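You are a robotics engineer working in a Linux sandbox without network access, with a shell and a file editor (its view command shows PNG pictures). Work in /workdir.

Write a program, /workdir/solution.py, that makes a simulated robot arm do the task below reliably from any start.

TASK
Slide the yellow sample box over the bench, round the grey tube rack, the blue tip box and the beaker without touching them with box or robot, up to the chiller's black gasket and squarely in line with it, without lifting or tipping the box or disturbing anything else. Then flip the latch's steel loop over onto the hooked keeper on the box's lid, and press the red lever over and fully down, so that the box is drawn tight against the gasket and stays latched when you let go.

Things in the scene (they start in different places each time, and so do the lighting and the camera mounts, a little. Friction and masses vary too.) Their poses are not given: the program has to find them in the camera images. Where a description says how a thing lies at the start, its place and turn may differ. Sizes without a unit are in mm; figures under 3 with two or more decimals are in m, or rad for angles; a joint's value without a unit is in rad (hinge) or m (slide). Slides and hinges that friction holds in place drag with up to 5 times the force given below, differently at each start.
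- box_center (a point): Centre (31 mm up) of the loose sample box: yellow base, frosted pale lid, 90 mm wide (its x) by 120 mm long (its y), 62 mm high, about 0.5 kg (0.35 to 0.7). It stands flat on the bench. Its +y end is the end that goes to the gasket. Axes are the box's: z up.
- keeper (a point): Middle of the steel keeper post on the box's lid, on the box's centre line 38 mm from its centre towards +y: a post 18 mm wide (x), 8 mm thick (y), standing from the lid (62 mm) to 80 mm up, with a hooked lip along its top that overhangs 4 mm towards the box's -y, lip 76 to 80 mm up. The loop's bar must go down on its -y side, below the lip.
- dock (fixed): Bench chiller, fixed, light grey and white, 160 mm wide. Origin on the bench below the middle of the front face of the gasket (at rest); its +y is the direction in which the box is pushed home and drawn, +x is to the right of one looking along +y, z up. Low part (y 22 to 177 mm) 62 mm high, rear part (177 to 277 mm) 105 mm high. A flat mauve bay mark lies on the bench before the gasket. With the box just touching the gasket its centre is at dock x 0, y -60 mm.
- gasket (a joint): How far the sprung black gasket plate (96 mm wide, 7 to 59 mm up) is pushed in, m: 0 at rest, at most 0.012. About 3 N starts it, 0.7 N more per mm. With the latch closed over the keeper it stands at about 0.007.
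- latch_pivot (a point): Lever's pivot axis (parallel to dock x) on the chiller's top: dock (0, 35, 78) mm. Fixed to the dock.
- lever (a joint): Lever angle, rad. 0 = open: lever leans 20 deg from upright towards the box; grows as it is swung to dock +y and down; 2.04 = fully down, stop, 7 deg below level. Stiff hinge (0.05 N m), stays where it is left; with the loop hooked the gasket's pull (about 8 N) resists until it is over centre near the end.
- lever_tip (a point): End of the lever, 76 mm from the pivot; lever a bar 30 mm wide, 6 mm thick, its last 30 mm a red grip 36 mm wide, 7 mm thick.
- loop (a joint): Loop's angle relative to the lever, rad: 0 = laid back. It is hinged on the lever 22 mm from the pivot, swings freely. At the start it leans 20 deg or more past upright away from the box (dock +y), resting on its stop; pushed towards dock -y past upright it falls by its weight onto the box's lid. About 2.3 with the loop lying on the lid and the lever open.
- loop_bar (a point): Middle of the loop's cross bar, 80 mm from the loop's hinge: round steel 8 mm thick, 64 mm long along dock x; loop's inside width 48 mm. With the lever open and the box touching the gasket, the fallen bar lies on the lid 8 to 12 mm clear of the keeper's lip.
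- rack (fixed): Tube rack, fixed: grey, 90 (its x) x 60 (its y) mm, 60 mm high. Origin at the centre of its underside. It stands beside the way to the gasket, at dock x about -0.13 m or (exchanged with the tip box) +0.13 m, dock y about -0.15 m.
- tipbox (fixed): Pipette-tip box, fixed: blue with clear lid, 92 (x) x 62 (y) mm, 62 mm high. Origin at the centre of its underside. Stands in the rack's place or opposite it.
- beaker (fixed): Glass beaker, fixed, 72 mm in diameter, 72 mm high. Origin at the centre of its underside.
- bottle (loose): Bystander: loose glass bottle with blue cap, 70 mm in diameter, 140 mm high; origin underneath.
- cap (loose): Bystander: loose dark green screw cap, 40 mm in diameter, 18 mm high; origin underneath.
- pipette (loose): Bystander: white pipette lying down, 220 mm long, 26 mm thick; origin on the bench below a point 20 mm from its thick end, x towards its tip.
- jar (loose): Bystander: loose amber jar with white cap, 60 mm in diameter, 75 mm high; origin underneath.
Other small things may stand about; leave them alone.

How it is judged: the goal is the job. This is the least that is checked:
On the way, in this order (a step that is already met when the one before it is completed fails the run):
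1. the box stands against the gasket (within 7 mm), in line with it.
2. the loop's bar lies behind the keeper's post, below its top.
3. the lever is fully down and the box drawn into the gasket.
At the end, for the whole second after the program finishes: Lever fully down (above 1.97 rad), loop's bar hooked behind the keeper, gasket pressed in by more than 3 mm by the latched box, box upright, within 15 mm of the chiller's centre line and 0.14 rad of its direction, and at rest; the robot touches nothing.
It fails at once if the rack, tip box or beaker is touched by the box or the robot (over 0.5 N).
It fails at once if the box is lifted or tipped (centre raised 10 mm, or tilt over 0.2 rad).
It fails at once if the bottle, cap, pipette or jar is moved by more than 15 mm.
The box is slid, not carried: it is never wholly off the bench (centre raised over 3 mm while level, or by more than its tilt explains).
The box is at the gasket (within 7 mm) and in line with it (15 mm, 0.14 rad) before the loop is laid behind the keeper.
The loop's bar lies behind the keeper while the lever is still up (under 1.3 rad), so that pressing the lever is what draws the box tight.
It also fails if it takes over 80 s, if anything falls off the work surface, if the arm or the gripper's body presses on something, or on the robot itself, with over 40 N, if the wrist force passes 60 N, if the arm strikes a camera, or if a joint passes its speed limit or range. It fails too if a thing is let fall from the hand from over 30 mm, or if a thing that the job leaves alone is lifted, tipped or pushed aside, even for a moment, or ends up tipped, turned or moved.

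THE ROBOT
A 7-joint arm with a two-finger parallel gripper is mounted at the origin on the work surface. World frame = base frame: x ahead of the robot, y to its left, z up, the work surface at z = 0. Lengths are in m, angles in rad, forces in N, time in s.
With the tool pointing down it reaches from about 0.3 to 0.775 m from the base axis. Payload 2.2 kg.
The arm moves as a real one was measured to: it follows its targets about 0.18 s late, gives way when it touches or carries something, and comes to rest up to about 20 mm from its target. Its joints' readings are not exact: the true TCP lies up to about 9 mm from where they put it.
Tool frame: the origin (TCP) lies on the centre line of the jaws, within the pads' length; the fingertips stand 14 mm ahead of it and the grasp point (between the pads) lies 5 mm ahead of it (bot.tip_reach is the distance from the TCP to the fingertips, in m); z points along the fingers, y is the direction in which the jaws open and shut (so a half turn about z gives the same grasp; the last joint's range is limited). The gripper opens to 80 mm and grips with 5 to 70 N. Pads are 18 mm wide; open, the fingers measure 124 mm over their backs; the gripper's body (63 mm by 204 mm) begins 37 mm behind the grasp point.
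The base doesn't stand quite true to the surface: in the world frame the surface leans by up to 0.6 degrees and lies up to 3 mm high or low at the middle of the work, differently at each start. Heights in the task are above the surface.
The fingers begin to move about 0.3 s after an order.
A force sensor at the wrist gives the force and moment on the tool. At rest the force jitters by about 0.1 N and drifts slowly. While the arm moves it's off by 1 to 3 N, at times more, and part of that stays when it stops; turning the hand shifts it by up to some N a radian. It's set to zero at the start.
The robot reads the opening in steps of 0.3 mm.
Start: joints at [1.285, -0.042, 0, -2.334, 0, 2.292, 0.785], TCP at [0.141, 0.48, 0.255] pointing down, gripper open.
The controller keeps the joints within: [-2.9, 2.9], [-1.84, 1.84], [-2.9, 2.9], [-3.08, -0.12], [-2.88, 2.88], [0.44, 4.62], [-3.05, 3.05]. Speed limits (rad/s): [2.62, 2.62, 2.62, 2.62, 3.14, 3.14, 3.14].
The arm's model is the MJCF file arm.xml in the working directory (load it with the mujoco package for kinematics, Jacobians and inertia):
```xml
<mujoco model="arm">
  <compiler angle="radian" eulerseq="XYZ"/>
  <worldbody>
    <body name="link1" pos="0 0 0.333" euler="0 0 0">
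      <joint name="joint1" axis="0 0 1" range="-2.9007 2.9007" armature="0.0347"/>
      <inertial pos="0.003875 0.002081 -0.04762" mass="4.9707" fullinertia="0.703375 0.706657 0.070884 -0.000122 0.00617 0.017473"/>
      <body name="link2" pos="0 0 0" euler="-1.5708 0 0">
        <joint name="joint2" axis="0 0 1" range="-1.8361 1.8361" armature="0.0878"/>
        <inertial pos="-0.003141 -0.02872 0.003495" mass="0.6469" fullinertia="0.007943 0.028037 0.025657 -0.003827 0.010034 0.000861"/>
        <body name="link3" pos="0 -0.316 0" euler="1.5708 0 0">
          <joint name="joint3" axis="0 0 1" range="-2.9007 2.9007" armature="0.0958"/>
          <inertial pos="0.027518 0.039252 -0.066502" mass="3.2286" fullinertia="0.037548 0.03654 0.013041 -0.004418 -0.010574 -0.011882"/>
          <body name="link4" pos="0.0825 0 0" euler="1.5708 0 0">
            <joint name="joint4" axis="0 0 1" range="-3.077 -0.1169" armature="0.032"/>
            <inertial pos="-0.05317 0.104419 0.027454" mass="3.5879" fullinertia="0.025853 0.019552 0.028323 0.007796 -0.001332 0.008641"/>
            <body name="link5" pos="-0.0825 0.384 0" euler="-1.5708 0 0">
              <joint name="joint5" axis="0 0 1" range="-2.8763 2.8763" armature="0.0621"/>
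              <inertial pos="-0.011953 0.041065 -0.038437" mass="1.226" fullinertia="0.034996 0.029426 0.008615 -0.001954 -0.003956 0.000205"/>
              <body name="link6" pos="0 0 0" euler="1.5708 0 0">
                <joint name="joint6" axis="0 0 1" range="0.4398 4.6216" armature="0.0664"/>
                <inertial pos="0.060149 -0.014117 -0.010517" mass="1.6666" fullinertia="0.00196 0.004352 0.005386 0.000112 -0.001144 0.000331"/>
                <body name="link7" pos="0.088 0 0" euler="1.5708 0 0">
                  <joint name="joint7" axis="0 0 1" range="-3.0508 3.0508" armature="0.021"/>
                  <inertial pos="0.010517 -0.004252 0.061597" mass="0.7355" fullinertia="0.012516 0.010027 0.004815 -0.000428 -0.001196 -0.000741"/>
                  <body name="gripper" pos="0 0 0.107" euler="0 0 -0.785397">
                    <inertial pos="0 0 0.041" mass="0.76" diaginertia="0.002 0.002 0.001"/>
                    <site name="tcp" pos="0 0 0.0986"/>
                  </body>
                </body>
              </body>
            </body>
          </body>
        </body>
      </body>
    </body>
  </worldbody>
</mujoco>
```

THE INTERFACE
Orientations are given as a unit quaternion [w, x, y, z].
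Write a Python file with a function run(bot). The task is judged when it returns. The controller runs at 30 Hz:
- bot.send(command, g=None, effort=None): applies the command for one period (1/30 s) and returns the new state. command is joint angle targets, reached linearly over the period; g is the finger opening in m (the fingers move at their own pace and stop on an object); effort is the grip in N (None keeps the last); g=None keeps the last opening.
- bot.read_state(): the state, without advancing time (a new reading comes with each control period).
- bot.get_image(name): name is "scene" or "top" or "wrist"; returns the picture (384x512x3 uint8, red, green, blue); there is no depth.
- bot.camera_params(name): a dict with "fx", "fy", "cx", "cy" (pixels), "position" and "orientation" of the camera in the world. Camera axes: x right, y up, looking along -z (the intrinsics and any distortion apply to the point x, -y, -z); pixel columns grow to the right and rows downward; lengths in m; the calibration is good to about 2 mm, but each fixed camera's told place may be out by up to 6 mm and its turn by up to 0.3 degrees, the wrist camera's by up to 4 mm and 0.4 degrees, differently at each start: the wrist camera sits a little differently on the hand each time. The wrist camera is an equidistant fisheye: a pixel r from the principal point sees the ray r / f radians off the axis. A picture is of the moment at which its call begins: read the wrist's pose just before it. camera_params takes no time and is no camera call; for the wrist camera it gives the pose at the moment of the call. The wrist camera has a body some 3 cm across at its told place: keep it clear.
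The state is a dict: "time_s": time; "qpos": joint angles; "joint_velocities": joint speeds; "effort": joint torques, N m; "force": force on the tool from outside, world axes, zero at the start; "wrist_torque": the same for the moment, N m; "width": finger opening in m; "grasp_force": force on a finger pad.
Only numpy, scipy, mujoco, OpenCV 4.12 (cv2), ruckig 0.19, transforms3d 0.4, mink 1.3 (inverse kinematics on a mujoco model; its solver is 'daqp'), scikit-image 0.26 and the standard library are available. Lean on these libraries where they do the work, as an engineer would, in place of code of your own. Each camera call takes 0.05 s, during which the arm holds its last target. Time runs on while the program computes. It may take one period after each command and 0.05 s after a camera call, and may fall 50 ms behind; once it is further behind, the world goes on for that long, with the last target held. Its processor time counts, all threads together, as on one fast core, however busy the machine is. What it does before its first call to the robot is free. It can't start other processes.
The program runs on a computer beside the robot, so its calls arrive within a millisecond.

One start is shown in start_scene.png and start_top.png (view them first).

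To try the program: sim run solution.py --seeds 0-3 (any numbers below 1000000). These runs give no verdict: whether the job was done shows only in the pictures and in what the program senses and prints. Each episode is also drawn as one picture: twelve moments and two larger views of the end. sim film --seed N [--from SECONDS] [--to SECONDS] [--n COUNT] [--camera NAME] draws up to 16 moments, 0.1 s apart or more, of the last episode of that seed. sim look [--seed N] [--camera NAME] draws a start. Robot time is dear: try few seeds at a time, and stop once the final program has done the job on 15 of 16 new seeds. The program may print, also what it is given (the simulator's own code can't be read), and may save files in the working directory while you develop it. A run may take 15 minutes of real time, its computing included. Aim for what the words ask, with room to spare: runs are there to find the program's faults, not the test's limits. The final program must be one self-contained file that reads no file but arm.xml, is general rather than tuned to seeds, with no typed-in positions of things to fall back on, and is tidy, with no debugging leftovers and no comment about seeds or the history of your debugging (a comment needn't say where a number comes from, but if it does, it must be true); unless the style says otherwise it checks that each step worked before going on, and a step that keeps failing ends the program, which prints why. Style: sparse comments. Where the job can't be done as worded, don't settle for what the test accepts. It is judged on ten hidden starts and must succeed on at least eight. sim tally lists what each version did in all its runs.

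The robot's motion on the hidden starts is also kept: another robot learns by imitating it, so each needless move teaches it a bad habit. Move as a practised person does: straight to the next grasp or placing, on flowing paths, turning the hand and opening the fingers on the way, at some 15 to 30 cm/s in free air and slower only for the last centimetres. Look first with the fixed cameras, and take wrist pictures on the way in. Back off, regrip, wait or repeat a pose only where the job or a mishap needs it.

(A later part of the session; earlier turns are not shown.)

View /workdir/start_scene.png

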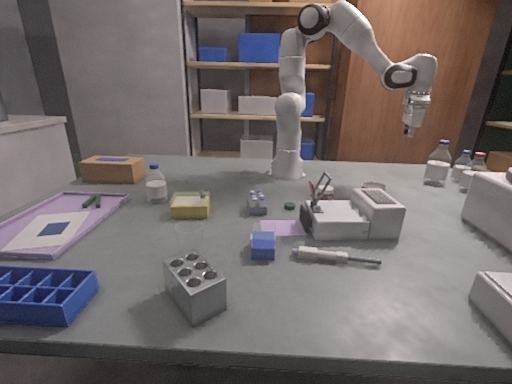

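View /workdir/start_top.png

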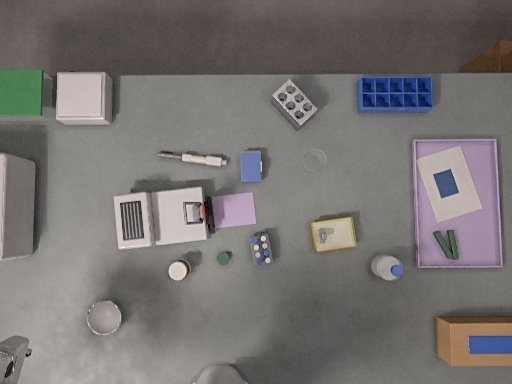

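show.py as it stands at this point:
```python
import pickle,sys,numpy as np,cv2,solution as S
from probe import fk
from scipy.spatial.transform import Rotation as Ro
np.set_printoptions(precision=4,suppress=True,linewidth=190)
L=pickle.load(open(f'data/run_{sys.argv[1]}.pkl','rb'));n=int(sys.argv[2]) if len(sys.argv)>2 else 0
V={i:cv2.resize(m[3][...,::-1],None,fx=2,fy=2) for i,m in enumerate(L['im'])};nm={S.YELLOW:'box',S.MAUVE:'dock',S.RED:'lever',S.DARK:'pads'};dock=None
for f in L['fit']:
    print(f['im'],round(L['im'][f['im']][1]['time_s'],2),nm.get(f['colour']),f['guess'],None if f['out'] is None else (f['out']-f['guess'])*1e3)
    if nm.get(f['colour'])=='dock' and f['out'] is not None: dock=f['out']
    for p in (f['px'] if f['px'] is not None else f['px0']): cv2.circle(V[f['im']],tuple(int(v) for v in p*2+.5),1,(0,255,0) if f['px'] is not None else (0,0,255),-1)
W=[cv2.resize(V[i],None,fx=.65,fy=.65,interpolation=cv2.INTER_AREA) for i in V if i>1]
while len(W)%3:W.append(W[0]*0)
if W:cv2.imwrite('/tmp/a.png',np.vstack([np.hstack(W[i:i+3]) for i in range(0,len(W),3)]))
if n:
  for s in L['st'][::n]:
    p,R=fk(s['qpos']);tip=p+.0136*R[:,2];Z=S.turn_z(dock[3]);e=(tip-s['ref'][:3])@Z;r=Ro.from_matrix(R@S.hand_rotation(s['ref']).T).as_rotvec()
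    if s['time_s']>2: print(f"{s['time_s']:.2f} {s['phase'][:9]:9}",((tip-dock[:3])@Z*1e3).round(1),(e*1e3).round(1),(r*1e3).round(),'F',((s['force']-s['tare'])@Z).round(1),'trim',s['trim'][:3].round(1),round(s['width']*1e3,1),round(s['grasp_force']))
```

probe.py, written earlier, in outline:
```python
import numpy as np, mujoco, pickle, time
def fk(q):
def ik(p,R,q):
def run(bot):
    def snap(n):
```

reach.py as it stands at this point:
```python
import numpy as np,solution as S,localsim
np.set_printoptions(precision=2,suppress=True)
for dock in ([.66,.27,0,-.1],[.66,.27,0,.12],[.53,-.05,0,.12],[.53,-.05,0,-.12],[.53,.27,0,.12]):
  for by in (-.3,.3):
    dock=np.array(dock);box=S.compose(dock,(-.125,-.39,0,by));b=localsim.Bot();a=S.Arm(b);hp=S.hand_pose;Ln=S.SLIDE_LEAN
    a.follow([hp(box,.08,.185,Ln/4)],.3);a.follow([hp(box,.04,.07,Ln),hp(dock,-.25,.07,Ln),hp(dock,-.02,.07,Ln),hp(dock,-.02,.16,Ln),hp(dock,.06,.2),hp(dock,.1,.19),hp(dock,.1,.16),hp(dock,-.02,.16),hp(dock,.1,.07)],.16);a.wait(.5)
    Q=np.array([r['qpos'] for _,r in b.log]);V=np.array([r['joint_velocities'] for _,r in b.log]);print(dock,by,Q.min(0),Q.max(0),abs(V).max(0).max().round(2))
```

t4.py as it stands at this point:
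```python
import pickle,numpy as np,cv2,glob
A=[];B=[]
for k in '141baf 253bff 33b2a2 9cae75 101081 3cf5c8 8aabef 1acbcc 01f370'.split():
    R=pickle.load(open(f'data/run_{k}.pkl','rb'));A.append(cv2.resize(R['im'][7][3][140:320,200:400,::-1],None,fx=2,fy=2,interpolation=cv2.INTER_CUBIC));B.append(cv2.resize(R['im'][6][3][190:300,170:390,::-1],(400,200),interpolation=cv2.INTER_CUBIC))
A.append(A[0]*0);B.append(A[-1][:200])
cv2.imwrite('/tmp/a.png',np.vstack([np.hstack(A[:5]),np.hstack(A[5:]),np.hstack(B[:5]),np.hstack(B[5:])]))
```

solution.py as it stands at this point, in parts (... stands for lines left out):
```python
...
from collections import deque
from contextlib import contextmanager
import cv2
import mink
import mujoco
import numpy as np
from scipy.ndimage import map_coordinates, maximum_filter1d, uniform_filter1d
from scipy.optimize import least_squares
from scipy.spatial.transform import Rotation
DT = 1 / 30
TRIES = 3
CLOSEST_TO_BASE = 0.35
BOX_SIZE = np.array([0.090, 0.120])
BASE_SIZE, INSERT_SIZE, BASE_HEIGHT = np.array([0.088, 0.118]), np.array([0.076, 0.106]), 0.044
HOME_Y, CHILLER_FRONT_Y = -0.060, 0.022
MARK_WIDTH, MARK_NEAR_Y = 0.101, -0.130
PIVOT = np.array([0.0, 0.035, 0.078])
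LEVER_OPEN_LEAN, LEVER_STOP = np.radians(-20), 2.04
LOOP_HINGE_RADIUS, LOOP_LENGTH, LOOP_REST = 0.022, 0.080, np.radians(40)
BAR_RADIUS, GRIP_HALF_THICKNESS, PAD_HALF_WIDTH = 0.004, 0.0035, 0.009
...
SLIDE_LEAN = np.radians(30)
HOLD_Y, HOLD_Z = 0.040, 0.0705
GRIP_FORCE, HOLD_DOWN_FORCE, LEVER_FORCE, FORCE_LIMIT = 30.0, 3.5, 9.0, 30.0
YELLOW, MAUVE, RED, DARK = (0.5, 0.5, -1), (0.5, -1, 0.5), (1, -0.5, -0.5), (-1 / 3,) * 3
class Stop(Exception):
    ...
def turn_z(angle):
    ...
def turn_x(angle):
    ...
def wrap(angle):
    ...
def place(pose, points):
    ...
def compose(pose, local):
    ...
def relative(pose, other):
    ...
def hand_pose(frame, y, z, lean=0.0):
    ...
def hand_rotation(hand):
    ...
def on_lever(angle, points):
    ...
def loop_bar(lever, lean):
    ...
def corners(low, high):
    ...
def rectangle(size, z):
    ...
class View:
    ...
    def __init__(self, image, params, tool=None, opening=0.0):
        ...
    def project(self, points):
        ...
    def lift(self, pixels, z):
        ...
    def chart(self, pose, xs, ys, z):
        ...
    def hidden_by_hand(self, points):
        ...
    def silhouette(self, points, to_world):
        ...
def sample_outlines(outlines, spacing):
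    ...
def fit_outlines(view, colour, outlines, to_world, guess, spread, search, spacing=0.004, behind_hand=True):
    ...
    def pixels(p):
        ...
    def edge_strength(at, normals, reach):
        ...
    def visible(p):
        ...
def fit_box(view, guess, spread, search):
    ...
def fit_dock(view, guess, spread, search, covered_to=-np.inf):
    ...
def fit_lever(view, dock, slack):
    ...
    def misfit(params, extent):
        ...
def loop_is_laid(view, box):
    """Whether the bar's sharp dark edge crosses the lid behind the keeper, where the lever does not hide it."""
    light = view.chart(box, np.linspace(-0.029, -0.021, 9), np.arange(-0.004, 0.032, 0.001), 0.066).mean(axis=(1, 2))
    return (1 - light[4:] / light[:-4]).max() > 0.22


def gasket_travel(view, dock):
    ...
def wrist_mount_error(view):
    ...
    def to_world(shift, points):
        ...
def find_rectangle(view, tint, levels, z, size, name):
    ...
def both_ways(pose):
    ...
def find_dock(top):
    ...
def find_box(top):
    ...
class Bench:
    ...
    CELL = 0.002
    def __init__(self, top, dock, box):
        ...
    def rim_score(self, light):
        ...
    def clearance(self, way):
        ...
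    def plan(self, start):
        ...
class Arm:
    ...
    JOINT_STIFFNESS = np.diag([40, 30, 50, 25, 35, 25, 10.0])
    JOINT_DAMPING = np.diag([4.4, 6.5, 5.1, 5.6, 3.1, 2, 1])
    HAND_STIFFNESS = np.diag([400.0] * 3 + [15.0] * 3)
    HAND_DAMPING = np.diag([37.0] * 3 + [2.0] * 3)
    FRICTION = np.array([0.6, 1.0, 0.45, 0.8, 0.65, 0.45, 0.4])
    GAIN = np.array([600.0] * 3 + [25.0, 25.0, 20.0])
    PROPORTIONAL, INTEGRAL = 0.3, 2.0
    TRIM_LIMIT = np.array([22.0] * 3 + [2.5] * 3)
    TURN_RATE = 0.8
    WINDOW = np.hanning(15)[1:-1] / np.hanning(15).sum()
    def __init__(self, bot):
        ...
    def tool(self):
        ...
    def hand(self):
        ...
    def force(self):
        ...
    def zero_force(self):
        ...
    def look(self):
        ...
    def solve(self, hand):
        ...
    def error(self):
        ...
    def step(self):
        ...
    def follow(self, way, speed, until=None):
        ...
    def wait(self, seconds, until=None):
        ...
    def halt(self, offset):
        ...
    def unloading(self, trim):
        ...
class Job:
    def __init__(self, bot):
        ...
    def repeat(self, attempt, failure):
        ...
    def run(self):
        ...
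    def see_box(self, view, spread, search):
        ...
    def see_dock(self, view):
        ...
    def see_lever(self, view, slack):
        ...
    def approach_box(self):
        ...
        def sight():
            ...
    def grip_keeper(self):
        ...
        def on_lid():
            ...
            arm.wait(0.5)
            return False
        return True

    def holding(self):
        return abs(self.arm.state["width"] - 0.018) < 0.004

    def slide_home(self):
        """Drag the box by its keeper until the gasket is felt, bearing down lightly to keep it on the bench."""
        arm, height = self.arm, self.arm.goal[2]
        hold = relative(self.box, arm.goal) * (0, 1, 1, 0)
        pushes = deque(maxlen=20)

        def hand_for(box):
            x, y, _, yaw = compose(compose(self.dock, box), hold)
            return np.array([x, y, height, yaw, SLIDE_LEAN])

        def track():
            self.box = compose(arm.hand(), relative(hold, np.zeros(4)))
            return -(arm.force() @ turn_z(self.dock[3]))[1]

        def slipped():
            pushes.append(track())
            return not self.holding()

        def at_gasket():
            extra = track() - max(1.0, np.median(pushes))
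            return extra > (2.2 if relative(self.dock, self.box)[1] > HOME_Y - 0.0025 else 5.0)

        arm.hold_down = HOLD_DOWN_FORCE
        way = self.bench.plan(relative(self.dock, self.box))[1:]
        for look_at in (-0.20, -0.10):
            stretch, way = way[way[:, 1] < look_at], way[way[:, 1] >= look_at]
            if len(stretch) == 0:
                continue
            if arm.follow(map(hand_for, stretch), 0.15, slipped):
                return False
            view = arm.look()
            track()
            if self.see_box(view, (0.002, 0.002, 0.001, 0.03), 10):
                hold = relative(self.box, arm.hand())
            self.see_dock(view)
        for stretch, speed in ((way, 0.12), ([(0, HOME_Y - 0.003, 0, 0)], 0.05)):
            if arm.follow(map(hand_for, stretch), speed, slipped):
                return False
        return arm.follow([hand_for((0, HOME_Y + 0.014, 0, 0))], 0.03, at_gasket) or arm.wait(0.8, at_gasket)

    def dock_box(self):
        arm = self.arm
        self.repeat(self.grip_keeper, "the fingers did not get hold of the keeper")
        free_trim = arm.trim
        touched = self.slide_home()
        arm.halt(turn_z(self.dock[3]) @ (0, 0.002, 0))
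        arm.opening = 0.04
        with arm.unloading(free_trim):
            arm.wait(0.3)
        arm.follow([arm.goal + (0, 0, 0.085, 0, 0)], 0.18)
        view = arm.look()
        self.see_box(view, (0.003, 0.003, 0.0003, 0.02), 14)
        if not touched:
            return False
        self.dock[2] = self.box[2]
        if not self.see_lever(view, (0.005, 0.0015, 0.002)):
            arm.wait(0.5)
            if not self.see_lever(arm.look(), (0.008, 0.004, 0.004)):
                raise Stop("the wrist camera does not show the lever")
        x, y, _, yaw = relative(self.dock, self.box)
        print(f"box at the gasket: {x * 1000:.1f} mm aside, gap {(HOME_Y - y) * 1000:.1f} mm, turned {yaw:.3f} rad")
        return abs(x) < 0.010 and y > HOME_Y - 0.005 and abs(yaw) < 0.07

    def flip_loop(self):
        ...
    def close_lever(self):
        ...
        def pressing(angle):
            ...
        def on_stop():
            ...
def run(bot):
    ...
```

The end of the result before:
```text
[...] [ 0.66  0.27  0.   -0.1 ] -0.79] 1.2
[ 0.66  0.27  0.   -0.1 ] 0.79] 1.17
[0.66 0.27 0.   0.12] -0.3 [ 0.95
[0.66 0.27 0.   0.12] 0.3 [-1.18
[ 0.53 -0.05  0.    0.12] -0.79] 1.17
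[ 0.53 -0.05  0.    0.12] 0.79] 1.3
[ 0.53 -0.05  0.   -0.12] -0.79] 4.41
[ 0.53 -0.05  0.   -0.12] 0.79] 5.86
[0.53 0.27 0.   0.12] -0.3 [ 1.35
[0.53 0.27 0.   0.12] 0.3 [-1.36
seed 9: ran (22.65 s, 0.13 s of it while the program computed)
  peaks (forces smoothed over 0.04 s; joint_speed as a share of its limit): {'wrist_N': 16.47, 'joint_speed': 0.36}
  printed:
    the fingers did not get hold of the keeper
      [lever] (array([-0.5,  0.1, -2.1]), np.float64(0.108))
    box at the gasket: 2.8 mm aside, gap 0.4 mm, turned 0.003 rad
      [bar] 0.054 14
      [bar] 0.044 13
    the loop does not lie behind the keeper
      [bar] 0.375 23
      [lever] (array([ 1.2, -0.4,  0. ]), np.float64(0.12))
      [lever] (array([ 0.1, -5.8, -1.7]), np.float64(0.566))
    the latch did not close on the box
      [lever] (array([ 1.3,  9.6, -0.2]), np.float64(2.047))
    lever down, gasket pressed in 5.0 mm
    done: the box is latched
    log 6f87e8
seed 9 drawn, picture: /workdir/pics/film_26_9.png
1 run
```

```bash
cd /workdir; sed -i 's/\.max() > 0.22/.max() > 0.14/' solution.py; python - <<'E'
s=open('reach.py').read()
s=s.replace("a.follow([hp(box,.08,.185,Ln/4)],.3)","w=np.linspace(a.goal,hp(box,.08,.185,Ln/4),20);w[:,:2]*=np.maximum(1,S.CLOSEST_TO_BASE/np.linalg.norm(w[:,:2],axis=1,keepdims=True));a.follow(w,.3)")
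open('reach.py','w').write(s)
E
python reach.py; python show.py 6f87e8
```

View /tmp/a.png

```text
[ 0.66  0.27  0.   -0.1 ] -0.3 [-0.25 -0.3  -0.18 -2.71 -0.02  1.99 -1.46] [ 1.29  1.    0.04 -1.15  0.96  2.58  0.79] 1.2
[ 0.66  0.27  0.   -0.1 ] 0.3 [-0.24 -0.34 -0.21 -2.75 -0.02  1.99 -1.71] [ 1.29  1.    0.03 -1.15  0.81  2.47  0.79] 1.17
[0.66 0.27 0.   0.12] -0.3 [-0.3  -0.25 -0.16 -2.65 -0.01  2.05 -1.42] [ 1.29  0.92  0.05 -1.3   0.7   2.47  0.79] 0.95
[0.66 0.27 0.   0.12] 0.3 [-0.28 -0.29 -0.19 -2.69 -0.01  2.05 -1.74] [ 1.29  0.92  0.02 -1.3   0.7   2.44  0.79] 1.18
[ 0.53 -0.05  0.    0.12] -0.3 [-0.85 -0.49 -0.23 -2.85 -0.08  1.94 -1.71] [ 1.29  0.78  0.04 -1.55  0.61  2.69  0.79] 1.17
[ 0.53 -0.05  0.    0.12] 0.3 [-0.8  -0.49 -0.24 -2.84 -0.08  1.81 -2.09] [ 1.29  0.79  0.04 -1.51  0.61  2.69  0.79] 1.17
[ 0.53 -0.05  0.   -0.12] -0.3 [-0.91 -0.49 -0.23 -2.85 -0.08  2.13 -1.7 ] [ 1.29  0.61  0.05 -1.87  0.75  2.65  0.79] 1.31
[ 0.53 -0.05  0.   -0.12] 0.3 [-0.88 -0.49 -0.24 -2.84 -0.08  2.01 -2.03] [ 1.29  0.61  0.05 -1.86  0.75  2.65  0.79] 1.31
[0.53 0.27 0.   0.12] -0.3 [-0.29 -0.39 -0.21 -2.8  -0.04  2.28 -1.64] [ 1.29  0.61  0.05 -1.88  0.91  2.5   0.79] 1.35
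[0.53 0.27 0.   0.12] 0.3 [-0.29 -0.46 -0.25 -2.85 -0.05  2.22 -1.89] [ 1.29  0.61  0.05 -1.88  0.91  2.5   0.79] 1.36
1 0.05 pads [0. 0. 0.] [-0.6027 -1.2046  0.9634]
0 0.0 dock [0.6221 0.1136 0.     0.0694] [-0.6088 -2.3726  0.      0.2526]
2 2.67 box [ 0.561  -0.2193  0.      0.2858] [ -1.4495 -15.3189   0.4763 -37.332 ]
2 2.67 dock [0.62   0.0959 0.0005 0.0697] [  7.5168   2.5493   6.5369 -25.0185]
3 3.38 box [ 0.5637 -0.2329  0.0005  0.2735] [-3.3933  1.319  -0.9433  1.8503]
4 5.67 box [ 0.5603 -0.2315 -0.0005  0.2753] [-1.2419  1.7837  0.4694  1.0644]
5 7.82 box [ 0.6281 -0.15   -0.0005  0.1015] [ 0.4496  0.3116  0.1908 -1.5133]
5 7.82 dock [0.6233 0.1018 0.007  0.0697] [-1.2963 -0.2155 -6.9887 -5.1269]
6 8.5 box [ 0.6329 -0.0485 -0.0007  0.0665] [ 0.1734  0.0309 -0.0018  1.0255]
6 8.5 dock [0.622  0.1016 0.     0.0645] [-0.5598  0.      0.3084 -0.9182]
7 10.28 box [ 0.6268  0.0421 -0.0009  0.0667] [ 0.7879 -0.6579  0.1487 -0.033 ]
```

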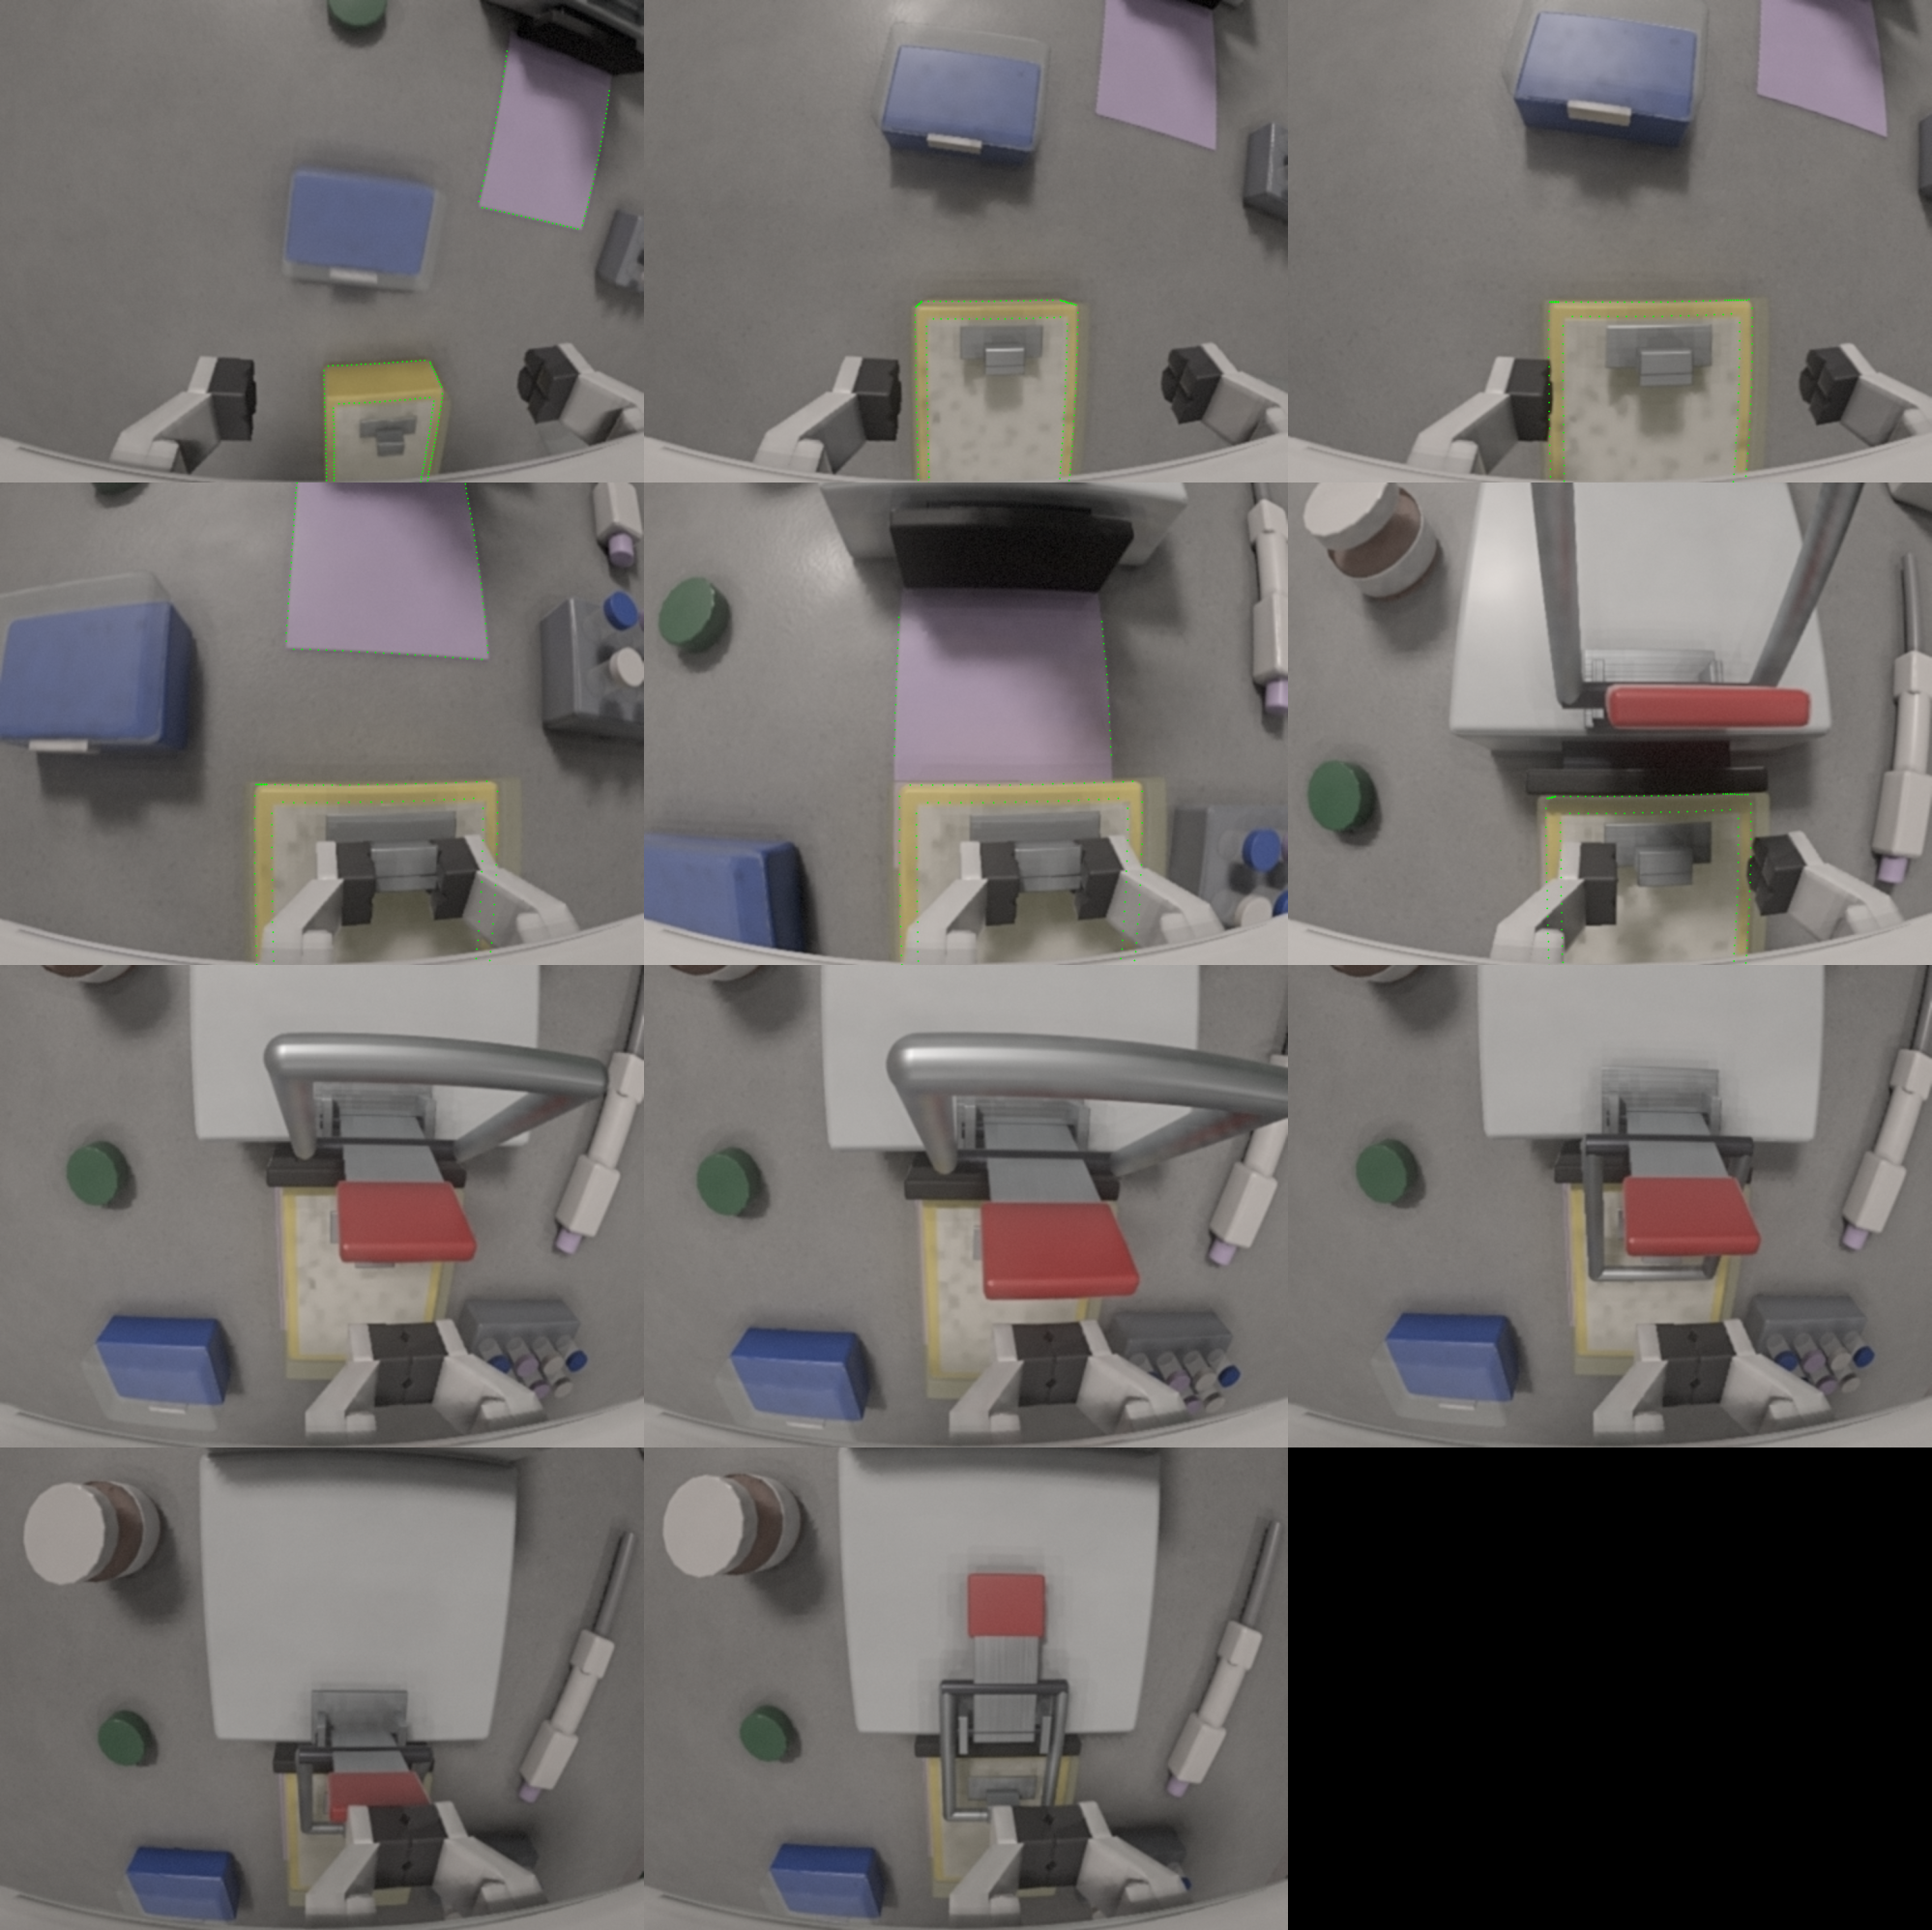

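```bash
cd /workdir; sed -n '1,/- motion/p' solution.py; awk 'length>120' solution.py; cat > t6.py <<'E'
import pickle,numpy as np,cv2
from probe import fk
im=np.full((900,1500,3),255,'u1')
for j,k in enumerate('3cf5c8 8aabef 1acbcc 01f370'.split()):
    R=pickle.load(open(f'data/run_{k}.pkl','rb'))['st'];T=np.array([s['time_s'] for s in R]);P=np.array([fk(s['qpos'])[0] for s in R]);v=np.linalg.norm(np.diff(P,axis=0),axis=1)/np.diff(T)
    cv2.polylines(im,[np.c_[T[1:]*100,220*(j+1)-v*600].astype('i4')],0,(0,0,0),1)
    for y in (0,.15,.3):cv2.line(im,(0,int(220*(j+1)-y*600)),(1500,int(220*(j+1)-y*600)),(255,180,180))
    S=[i for i,s in enumerate(R) if s['phase']=='slide_home'];F=np.array([R[i]['force']-R[i]['tare'] for i in S]);z=P[S,2];A=np.c_[P[S,:2],np.ones(len(S))]
    print(k,'Fz',F[4:,2].min().round(1),F[:,2].max().round(1),'z off plane mm',(abs(z-A@np.linalg.lstsq(A,z,rcond=None)[0]).max()*1e3).round(2),'rise',((z[-1]-z[0])*1e3).round(1))
cv2.imwrite('/tmp/a.png',im)
E
python t6.py
```

View /tmp/a.png

```text
"""Slide the sample box to the chiller by its keeper, flip the loop over and press the lever.

A pose is (x, y, z, yaw). A hand pose is the fingertips' pose followed by the lean, the angle
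by which the fingers point ahead of straight down. Units are m, rad, N and s.
"""
from collections import deque
from contextlib import contextmanager

import cv2
import mink
import mujoco
import numpy as np
from scipy.ndimage import map_coordinates, maximum_filter1d, uniform_filter1d
from scipy.optimize import least_squares
from scipy.spatial.transform import Rotation

DT = 1 / 30
TRIES = 3
CLOSEST_TO_BASE = 0.35

BOX_SIZE = np.array([0.090, 0.120])
BASE_SIZE, INSERT_SIZE, BASE_HEIGHT = np.array([0.088, 0.118]), np.array([0.076, 0.106]), 0.044
HOME_Y, CHILLER_FRONT_Y = -0.060, 0.022
MARK_WIDTH, MARK_NEAR_Y = 0.101, -0.130
PIVOT = np.array([0.0, 0.035, 0.078])
LEVER_OPEN_LEAN, LEVER_STOP = np.radians(-20), 2.04
LOOP_HINGE_RADIUS, LOOP_LENGTH, LOOP_REST = 0.022, 0.080, np.radians(40)
BAR_RADIUS, GRIP_HALF_THICKNESS, PAD_HALF_WIDTH = 0.004, 0.0035, 0.009

# Leaning keeps the hand and its camera clear of the lever while the box is pushed home.
SLIDE_LEAN = np.radians(30)
HOLD_Y, HOLD_Z = 0.040, 0.0705
GRIP_FORCE, HOLD_DOWN_FORCE, LEVER_FORCE, FORCE_LIMIT = 30.0, 3.5, 9.0, 30.0

YELLOW, MAUVE, RED, DARK = (0.5, 0.5, -1), (0.5, -1, 0.5), (1, -0.5, -0.5), (-1 / 3,) * 3


class Stop(Exception):
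    """The job cannot go on."""


# ---------------------------------------------------------------- geometry

def turn_z(angle):
    c, s = np.cos(angle), np.sin(angle)
    return np.array([[c, -s, 0], [s, c, 0], [0, 0, 1]])


def turn_x(angle):
    c, s = np.cos(angle), np.sin(angle)
    return np.array([[1, 0, 0], [0, c, -s], [0, s, c]])


def wrap(angle):
    return (angle + np.pi) % (2 * np.pi) - np.pi


def place(pose, points):
    return np.asarray(points) @ turn_z(pose[3]).T + pose[:3]


def compose(pose, local):
    return np.r_[place(pose, local[:3]), pose[3] + local[3]]


def relative(pose, other):
    return np.r_[(other[:3] - pose[:3]) @ turn_z(pose[3]), wrap(other[3] - pose[3])]


def hand_pose(frame, y, z, lean=0.0):
    """Fingertips on the frame's centre plane, jaws along its x."""
    return np.r_[compose(frame, (0, y, z, 0)), lean]


def hand_rotation(hand):
    return turn_z(hand[3]) @ turn_x(hand[4]) @ np.array([[0, 1, 0], [1, 0, 0], [0, 0, -1.0]])


def on_lever(angle, points):
    """Lever frame (z along the lever, -y its pressed face) to dock frame."""
    return np.asarray(points) @ turn_x(-(angle + LEVER_OPEN_LEAN)).T + PIVOT


def loop_bar(lever, lean):
    return on_lever(lever, (0, 0, LOOP_HINGE_RADIUS)) + LOOP_LENGTH * np.array([0, np.sin(lean), np.cos(lean)])


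def corners(low, high):
    return np.array(np.meshgrid(*zip(low, high))).reshape(3, -1).T


def rectangle(size, z):
    return np.c_[np.array([[1, 1], [-1, 1], [-1, -1], [1, -1], [1, 1]]) * size / 2, np.full(5, z)]


# ---------------------------------------------------------------- vision

class View:
    """One picture with its camera; for the wrist camera, also the hand that hides part of it."""

    def __init__(self, image, params, tool=None, opening=0.0):
        self.image = image.astype(np.float32)
        self.eye = np.array(params["position"], float)
        self.axes = Rotation.from_quat(params["orientation"], scalar_first=True).as_matrix() * [1, -1, -1]
        self.focal = np.array([params["fx"], params["fy"]])
        self.centre = np.array([params["cx"], params["cy"]])
        self.tool, self.opening = tool, opening

    def project(self, points):
        ray = (points - self.eye) @ self.axes
        if self.tool is None:
            return self.centre + self.focal * ray[..., :2] / ray[..., 2:]
        off_axis = np.linalg.norm(ray[..., :2], axis=-1, keepdims=True) + 1e-12
        return self.centre + self.focal * ray[..., :2] * np.arctan2(off_axis, ray[..., 2:]) / off_axis

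    def lift(self, pixels, z):
        """Where a fixed camera's pixels meet the plane at height z."""
        ray = np.c_[(pixels - self.centre) / self.focal, np.ones(len(pixels))] @ self.axes.T
        return self.eye + ray * (z - self.eye[2]) / ray[:, 2:]

    def chart(self, pose, xs, ys, z):
        """The picture resampled on a level grid of the pose's frame."""
        grid = np.stack(np.broadcast_arrays(xs[None, :], ys[:, None], z), axis=-1)
        pixels = self.project(place(pose, grid)).astype(np.float32)
        return cv2.remap(self.image, pixels, None, cv2.INTER_LINEAR, borderMode=cv2.BORDER_REPLICATE)

    def hidden_by_hand(self, points):
        position, rotation = self.tool
        eye, ray = (self.eye - position) @ rotation, (points - self.eye) @ rotation + 1e-12
        inner = self.opening / 2 - 0.001
        blocks = [((-0.034, -0.104, -0.100), (0.034, 0.104, -0.031))]
        for side in (1, -1):
            blocks += [((-0.011, side * inner, -0.006), (0.011, side * (inner + 0.017), 0.014)),
                       ((-0.013, side * inner, -0.032), (0.013, side * (inner + 0.028), -0.004))]
        cuts = (np.array(blocks)[:, :, None] - eye) / ray
        enter, leave = cuts.min(axis=1).max(axis=-1), cuts.max(axis=1).min(axis=-1)
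        return ((enter < leave) & (enter < 1)).any(axis=0)

    def silhouette(self, points, to_world):
        pixels = self.project(to_world(points)).astype(np.float32)
        order = cv2.convexHull(pixels, clockwise=True, returnPoints=False).ravel()
        return points[np.r_[order, order[0]]]


def sample_outlines(outlines, spacing):
    points, tangents = [], []
    for outline in outlines:
        for a, b in zip(outline, outline[1:]):
            count = int(np.linalg.norm(b - a) / spacing)
            points += [a + (b - a) * (i + 1) / (count + 1) for i in range(count)]
            tangents += [(b - a) / np.linalg.norm(b - a)] * count
    return np.array(points), np.array(tangents)


def fit_outlines(view, colour, outlines, to_world, guess, spread, search, spacing=0.004, behind_hand=True):
    """Fit the parameters of to_world so that the outlines, which have the colour on their left,
    lie on the picture's edges. Returns None unless most of what should be seen agrees."""
    channel = view.image @ np.float32(colour)
    points, tangents = sample_outlines(outlines, spacing)
    params, spread = np.array(guess, float), np.array(spread)

    def pixels(p):
        return view.project(to_world(p, points))

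    def edge_strength(at, normals, reach):
        steps = np.arange(-reach - 1.5, reach + 1.6, 0.5)
        probes = at[:, None] + normals[:, None] * steps[:, None]
        profile = map_coordinates(channel, probes[..., ::-1].transpose(2, 0, 1), order=1, cval=np.nan)
        return steps[3:-3], np.nan_to_num(profile[:, :-6] - profile[:, 6:]).clip(0)

    def visible(p):
        at = pixels(p)
        seen = ((at > 4) & (at < np.array(channel.shape[::-1]) - 5)).all(axis=1)
        return seen & ~view.hidden_by_hand(to_world(p, points)) if view.tool and behind_hand else seen

    at = pixels(params)
    along = view.project(to_world(params, points + 0.001 * tangents)) - at
    normals = along[:, ::-1] * [-1, 1] / np.linalg.norm(along, axis=1, keepdims=True)

    steps, strength = edge_strength(at, normals, search)
    strength = maximum_filter1d(strength * visible(params)[:, None], 7, axis=1)
    shifts = np.mgrid[-search:search + 1:2, -search:search + 1:2].reshape(2, -1).T
    shifts = shifts[np.linalg.norm(shifts, axis=1) <= search]
    index = np.rint(2 * (shifts @ normals.T + search)).astype(int)
    at = at + shifts[np.sqrt(strength)[np.arange(len(at)), index].sum(axis=1).argmax()]

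    for reach in (7, 5, 3, 3):
        seen = visible(params)
        if seen.sum() < 15:
            return None
        steps, strength = edge_strength(at, normals, reach)
        peak = strength.max(axis=1)
        found = seen & (peak > max(3.0, 0.3 * np.percentile(peak[seen], 75)))
        near_peak = abs(steps - steps[strength.argmax(axis=1), None]) <= 2.5
        mass = (strength - 0.6 * peak[:, None]).clip(0) * near_peak
        edges = at + normals * (mass @ steps / (mass.sum(axis=1) + 1e-9))[:, None]
        miss = ((edges - at) * normals).sum(axis=1)
        for _ in range(3):
            weight = found / (1 + (miss / (0.25 * reach)) ** 2)
            at = pixels(params)
            slope = np.stack([((pixels(params + d) - at) * normals).sum(axis=1) / 0.01
                              for d in 0.01 * np.diag(spread)], axis=1)
            miss = ((edges - at) * normals).sum(axis=1)
            change = np.linalg.solve(slope.T * weight @ slope + np.eye(len(params)),
                                     slope.T * weight @ miss - (params - guess) / (spread + 1e-12))
            params += change * spread
            miss -= slope @ change
        at = pixels(params)
    return params if (found & (abs(miss) < 1.5)).sum() > 0.45 * seen.sum() else None


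def fit_box(view, guess, spread, search):
    base = corners((*-BASE_SIZE / 2, 0), (*BASE_SIZE / 2, BASE_HEIGHT))
    outlines = [view.silhouette(base, lambda p: place(guess, p)), rectangle(INSERT_SIZE, BASE_HEIGHT)[::-1]]
    return fit_outlines(view, YELLOW, outlines, place, guess, spread, search)


def fit_dock(view, guess, spread, search, covered_to=-np.inf):
    """Fit the part of the bay mark's outline that lies beyond dock y = covered_to."""
    x, near, far = MARK_WIDTH / 2, max(MARK_NEAR_Y, covered_to), -0.008
    outline = np.array([[-x, far, 0], [-x, near, 0], [x, near, 0], [x, far, 0]])
    outlines = [outline] if near == MARK_NEAR_Y else [outline[:2], outline[2:]]
    return fit_outlines(view, MAUVE, outlines, place, guess, spread, search)


def fit_lever(view, dock, slack):
    """The dock's pose, free to shift by about slack, and the lever's angle that explain the red grip's extent."""
    red, green, blue = view.image.transpose(2, 0, 1)
    redness = (red - np.maximum(green, blue)) / (red + 10)
    _, _, patches, _ = cv2.connectedComponentsWithStats(np.uint8(redness > 0.28))
    grip = corners((-0.018, -GRIP_HALF_THICKNESS, 0.046), (0.018, GRIP_HALF_THICKNESS, 0.076))

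    def misfit(params, extent):
        pixels = view.project(place(dock, on_lever(params[3], grip) + params[:3]))
        return np.r_[(np.r_[pixels.min(axis=0), pixels.max(axis=0)] - extent) / 1.5, params[:3] / slack]

    starts = [(np.array([0, 0, 0, angle]), np.array([u, v, u + width, v + height]) - 0.5)
              for u, v, width, height, area in patches[1:] if area > 400 for angle in np.linspace(0, LEVER_STOP, 12)]
    if not starts:
        return None
    guess, extent = min(starts, key=lambda start: np.linalg.norm(misfit(*start)))
    fit = least_squares(misfit, guess, args=(extent,), x_scale=(0.003, 0.003, 0.003, 0.05), max_nfev=10)
    return (compose(dock, np.r_[fit.x[:3], 0]), fit.x[3]) if np.linalg.norm(fit.fun) < 8 else None


def loop_is_laid(view, box):
    """Whether the bar's sharp dark edge crosses the lid behind the keeper, where the lever does not hide it."""
    light = view.chart(box, np.linspace(-0.029, -0.021, 9), np.arange(-0.004, 0.032, 0.001), 0.066).mean(axis=(1, 2))
    return (1 - light[4:] / light[:-4]).max() > 0.14


def gasket_travel(view, dock):
    """How far the gasket is pushed in, from the dark strip between its front edge and the chiller's."""
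    xs, ys = np.r_[np.linspace(-0.041, -0.036, 6), np.linspace(0.036, 0.041, 6)], np.arange(-0.012, 0.034, 0.0005)
    gasket, chiller = (np.gradient(uniform_filter1d(view.chart(dock, xs, ys, z).mean(axis=(1, 2)), 3))
                       for z in (0.059, 0.062))
    return CHILLER_FRONT_Y - (ys[chiller.argmax()] - ys[gasket.argmin()])


def wrist_mount_error(view):
    """The wrist camera's offset from its told place, in the tool frame, from the look of the pads."""
    position, rotation = view.tool

    def to_world(shift, points):
        return (points - shift) @ rotation.T + position

    inner = view.opening / 2 - 0.0003
    pads = [corners((-0.0104, side * inner, -0.0045), (0.0076, side * (inner + 0.009), 0.0091)) for side in (1, -1)]
    outlines = [view.silhouette(pad, lambda p: to_world(0, p)) for pad in pads]
    shift = fit_outlines(view, DARK, outlines, to_world, np.zeros(3), (0.002,) * 3, 18, 0.0015, behind_hand=False)
    return shift if shift is not None and np.linalg.norm(shift) < 0.006 else np.zeros(3)


def find_rectangle(view, tint, levels, z, size, name):
    """Pose of the tinted patch closest to the given width and length, y along its length."""
    best, least = None, 0.030
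    for level in levels:
        for contour in cv2.findContours(np.uint8(tint > level), cv2.RETR_EXTERNAL, cv2.CHAIN_APPROX_NONE)[0]:
            if len(contour) < 40:
                continue
            centre, sides, angle = cv2.minAreaRect(np.float32(view.lift(contour[:, 0], z)[:, :2] * 1000))
            misfit = abs(np.sort(sides) / 1000 - size).sum()
            if misfit < least:
                yaw = np.radians(angle) + (np.pi / 2 if sides[0] > sides[1] else 0)
                best, least = np.array([centre[0] / 1000, centre[1] / 1000, 0, yaw]), misfit
    if best is None:
        raise Stop(f"the top camera does not show the {name}")
    return best


def both_ways(pose):
    return [np.r_[pose[:3], wrap(pose[3] + turn)] for turn in (0, np.pi)]


def find_dock(top):
    red, green, blue = top.image.transpose(2, 0, 1)
    mauve = (np.minimum(red, blue) - green) / (green + 20)
    mark = find_rectangle(top, mauve, (0.045, 0.06, 0.075), 0, (MARK_WIDTH, -MARK_NEAR_Y), "bay mark")
    ends = [compose(pose, (0, -MARK_NEAR_Y / 2, 0, 0)) for pose in both_ways(mark)]
    across, along = np.linspace(-0.04, 0.04, 15), np.linspace(-0.01, 0.015, 9)
    darkest = min(ends, key=lambda pose: top.chart(pose, across, along, 0.045).mean(axis=(1, 2)).min())
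    dock = fit_dock(top, darkest, (0.01, 0.01, 0, 0.1), 6)
    if dock is None:
        raise Stop("the bay mark's outline is unclear")
    return dock


def find_box(top):
    red, green, blue = top.image.transpose(2, 0, 1)
    yellow = (np.minimum(red, green) - blue) / (green + 20) * (abs(green - red) < 0.15 * red)
    box = find_rectangle(top, yellow, (0.06, 0.08, 0.10, 0.12), BASE_HEIGHT, BOX_SIZE, "yellow box")
    across, along = np.linspace(-0.022, 0.022, 15), np.linspace(0.028, 0.046, 7)
    return max(both_ways(box), key=lambda pose: top.chart(pose, across, along, 0.066)[..., 0].std())


class Bench:
    """Map, in the dock's frame, of the distance to the things the box has to keep away from."""

    CELL = 0.002

    def __init__(self, top, dock, box):
        self.xs, self.ys = np.arange(-0.30, 0.30, self.CELL), np.arange(-0.56, 0.0, self.CELL)
        x, y = np.meshgrid(self.xs, self.ys)
        lab = cv2.cvtColor(top.chart(dock, self.xs, self.ys, 0.066) / 255, cv2.COLOR_RGB2Lab)
        lab -= np.median(lab[::4, ::4], axis=(0, 1))
        light, chroma = lab[..., 0], np.hypot(lab[..., 1], lab[..., 2])

        start = relative(dock, box)
        expected = (np.hypot(x - start[0], y - start[1]) < 0.09) | ((abs(x) < 0.07) & (y > -0.16))
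        taken = (chroma > 18) & ~expected

        detail = abs(light - cv2.GaussianBlur(light, (0, 0), 4))
        unlike_bench = cv2.blur(np.maximum(chroma, detail) * ~expected, (42, 26))
        for side in (-1, 1):
            window = (abs(x - side * 0.13) < 0.05) & (abs(y + 0.15) < 0.05)
            at = np.argmax(unlike_bench * window)
            if unlike_bench.flat[at] < 3:
                raise Stop("the top camera does not show both the rack and the tip box")
            taken |= (abs(x - x.flat[at]) < 0.050) & (abs(y - y.flat[at]) < 0.037)

        see_through = cv2.dilate(detail, cv2.getStructuringElement(cv2.MORPH_ELLIPSE, (29, 29))) < 7
        rims = self.rim_score(light) * (see_through & ~expected & (y > start[1] - 0.12))
        at = np.argmax(rims)
        if rims.flat[at] > 0.42:
            taken |= np.hypot(x - x.flat[at], y - y.flat[at]) < 0.040
        self.distance = cv2.distanceTransform(np.uint8(~taken), cv2.DIST_L2, 5) * self.CELL

    def rim_score(self, light):
        """The beaker shows only as a faint ring: a line in every direction, with calm bench beside it."""
        light = cv2.GaussianBlur(light, (0, 0), 0.8)
        xx, xy, yy = (cv2.Sobel(light, -1, dx, 2 - dx) for dx in (2, 1, 0))
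        support = []
        for angle in np.linspace(0, 2 * np.pi, 24, endpoint=False):
            c, s = np.cos(angle), np.sin(angle)
            ridge = -(c * c * xx + 2 * c * s * xy + s * s * yy)
            on, outside = (np.roll(ridge, np.rint(np.array([s, c]) * -radius / self.CELL).astype(int), (0, 1))
                           for radius in (0.0355, 0.046))
            support.append(on.clip(-2, 2) - abs(outside).clip(0, 4) / 2)
        return np.mean(support, axis=0)

    def clearance(self, way):
        rim = sample_outlines([rectangle(BOX_SIZE, 0)], 0.015)[0]
        rim = np.vstack([rim, rectangle(BOX_SIZE, 0)])
        points = np.vstack([place(pose, rim) for pose in way])
        cells = [(points[:, 1] - self.ys[0]) / self.CELL, (points[:, 0] - self.xs[0]) / self.CELL]
        return map_coordinates(self.distance, cells, order=1, mode="nearest").min()

    def plan(self, start):
        """Box poses along the shortest roomy curve onto the centre line, then up to near the gasket."""
        near = HOME_Y - 0.014
        u = np.linspace(0, 1, 25)[:, None]
        ways = []
        for length, share in [(0.22, 0.5), (0.20, 0.4), (0.18, 0.3), (0.16, 0.2), (0.14, 0.1), (0.12, 0), (0.09, -0.1)]:
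            join = min(start[1] + length, near)
            corner = np.array([0, start[1] + share * (join - start[1]), 0, 0])
            curve = (1 - u) ** 2 * start * [1, 1, 0, 1] + 2 * u * (1 - u) * corner + u ** 2 * [0, join, 0, 0]
            ways.append(np.vstack([curve, [[0, y, 0, 0] for y in np.linspace(join, near, 13)[1:]]]))
        rooms = np.array([self.clearance(way) for way in ways])
        if rooms.max() < 0.010:
            raise Stop("there is no clear way to the gasket")
        return ways[np.argmax(rooms >= min(0.030, rooms.max() - 0.002))]


# ---------------------------------------------------------------- motion
3cf5c8 Fz 1.4 6.0 z off plane mm 0.11 rise 2.8
8aabef Fz 1.1 7.4 z off plane mm 0.09 rise 0.6
1acbcc Fz 3.0 7.2 z off plane mm 0.07 rise 4.0
01f370 Fz 1.9 6.8 z off plane mm 0.1 rise -0.2
```

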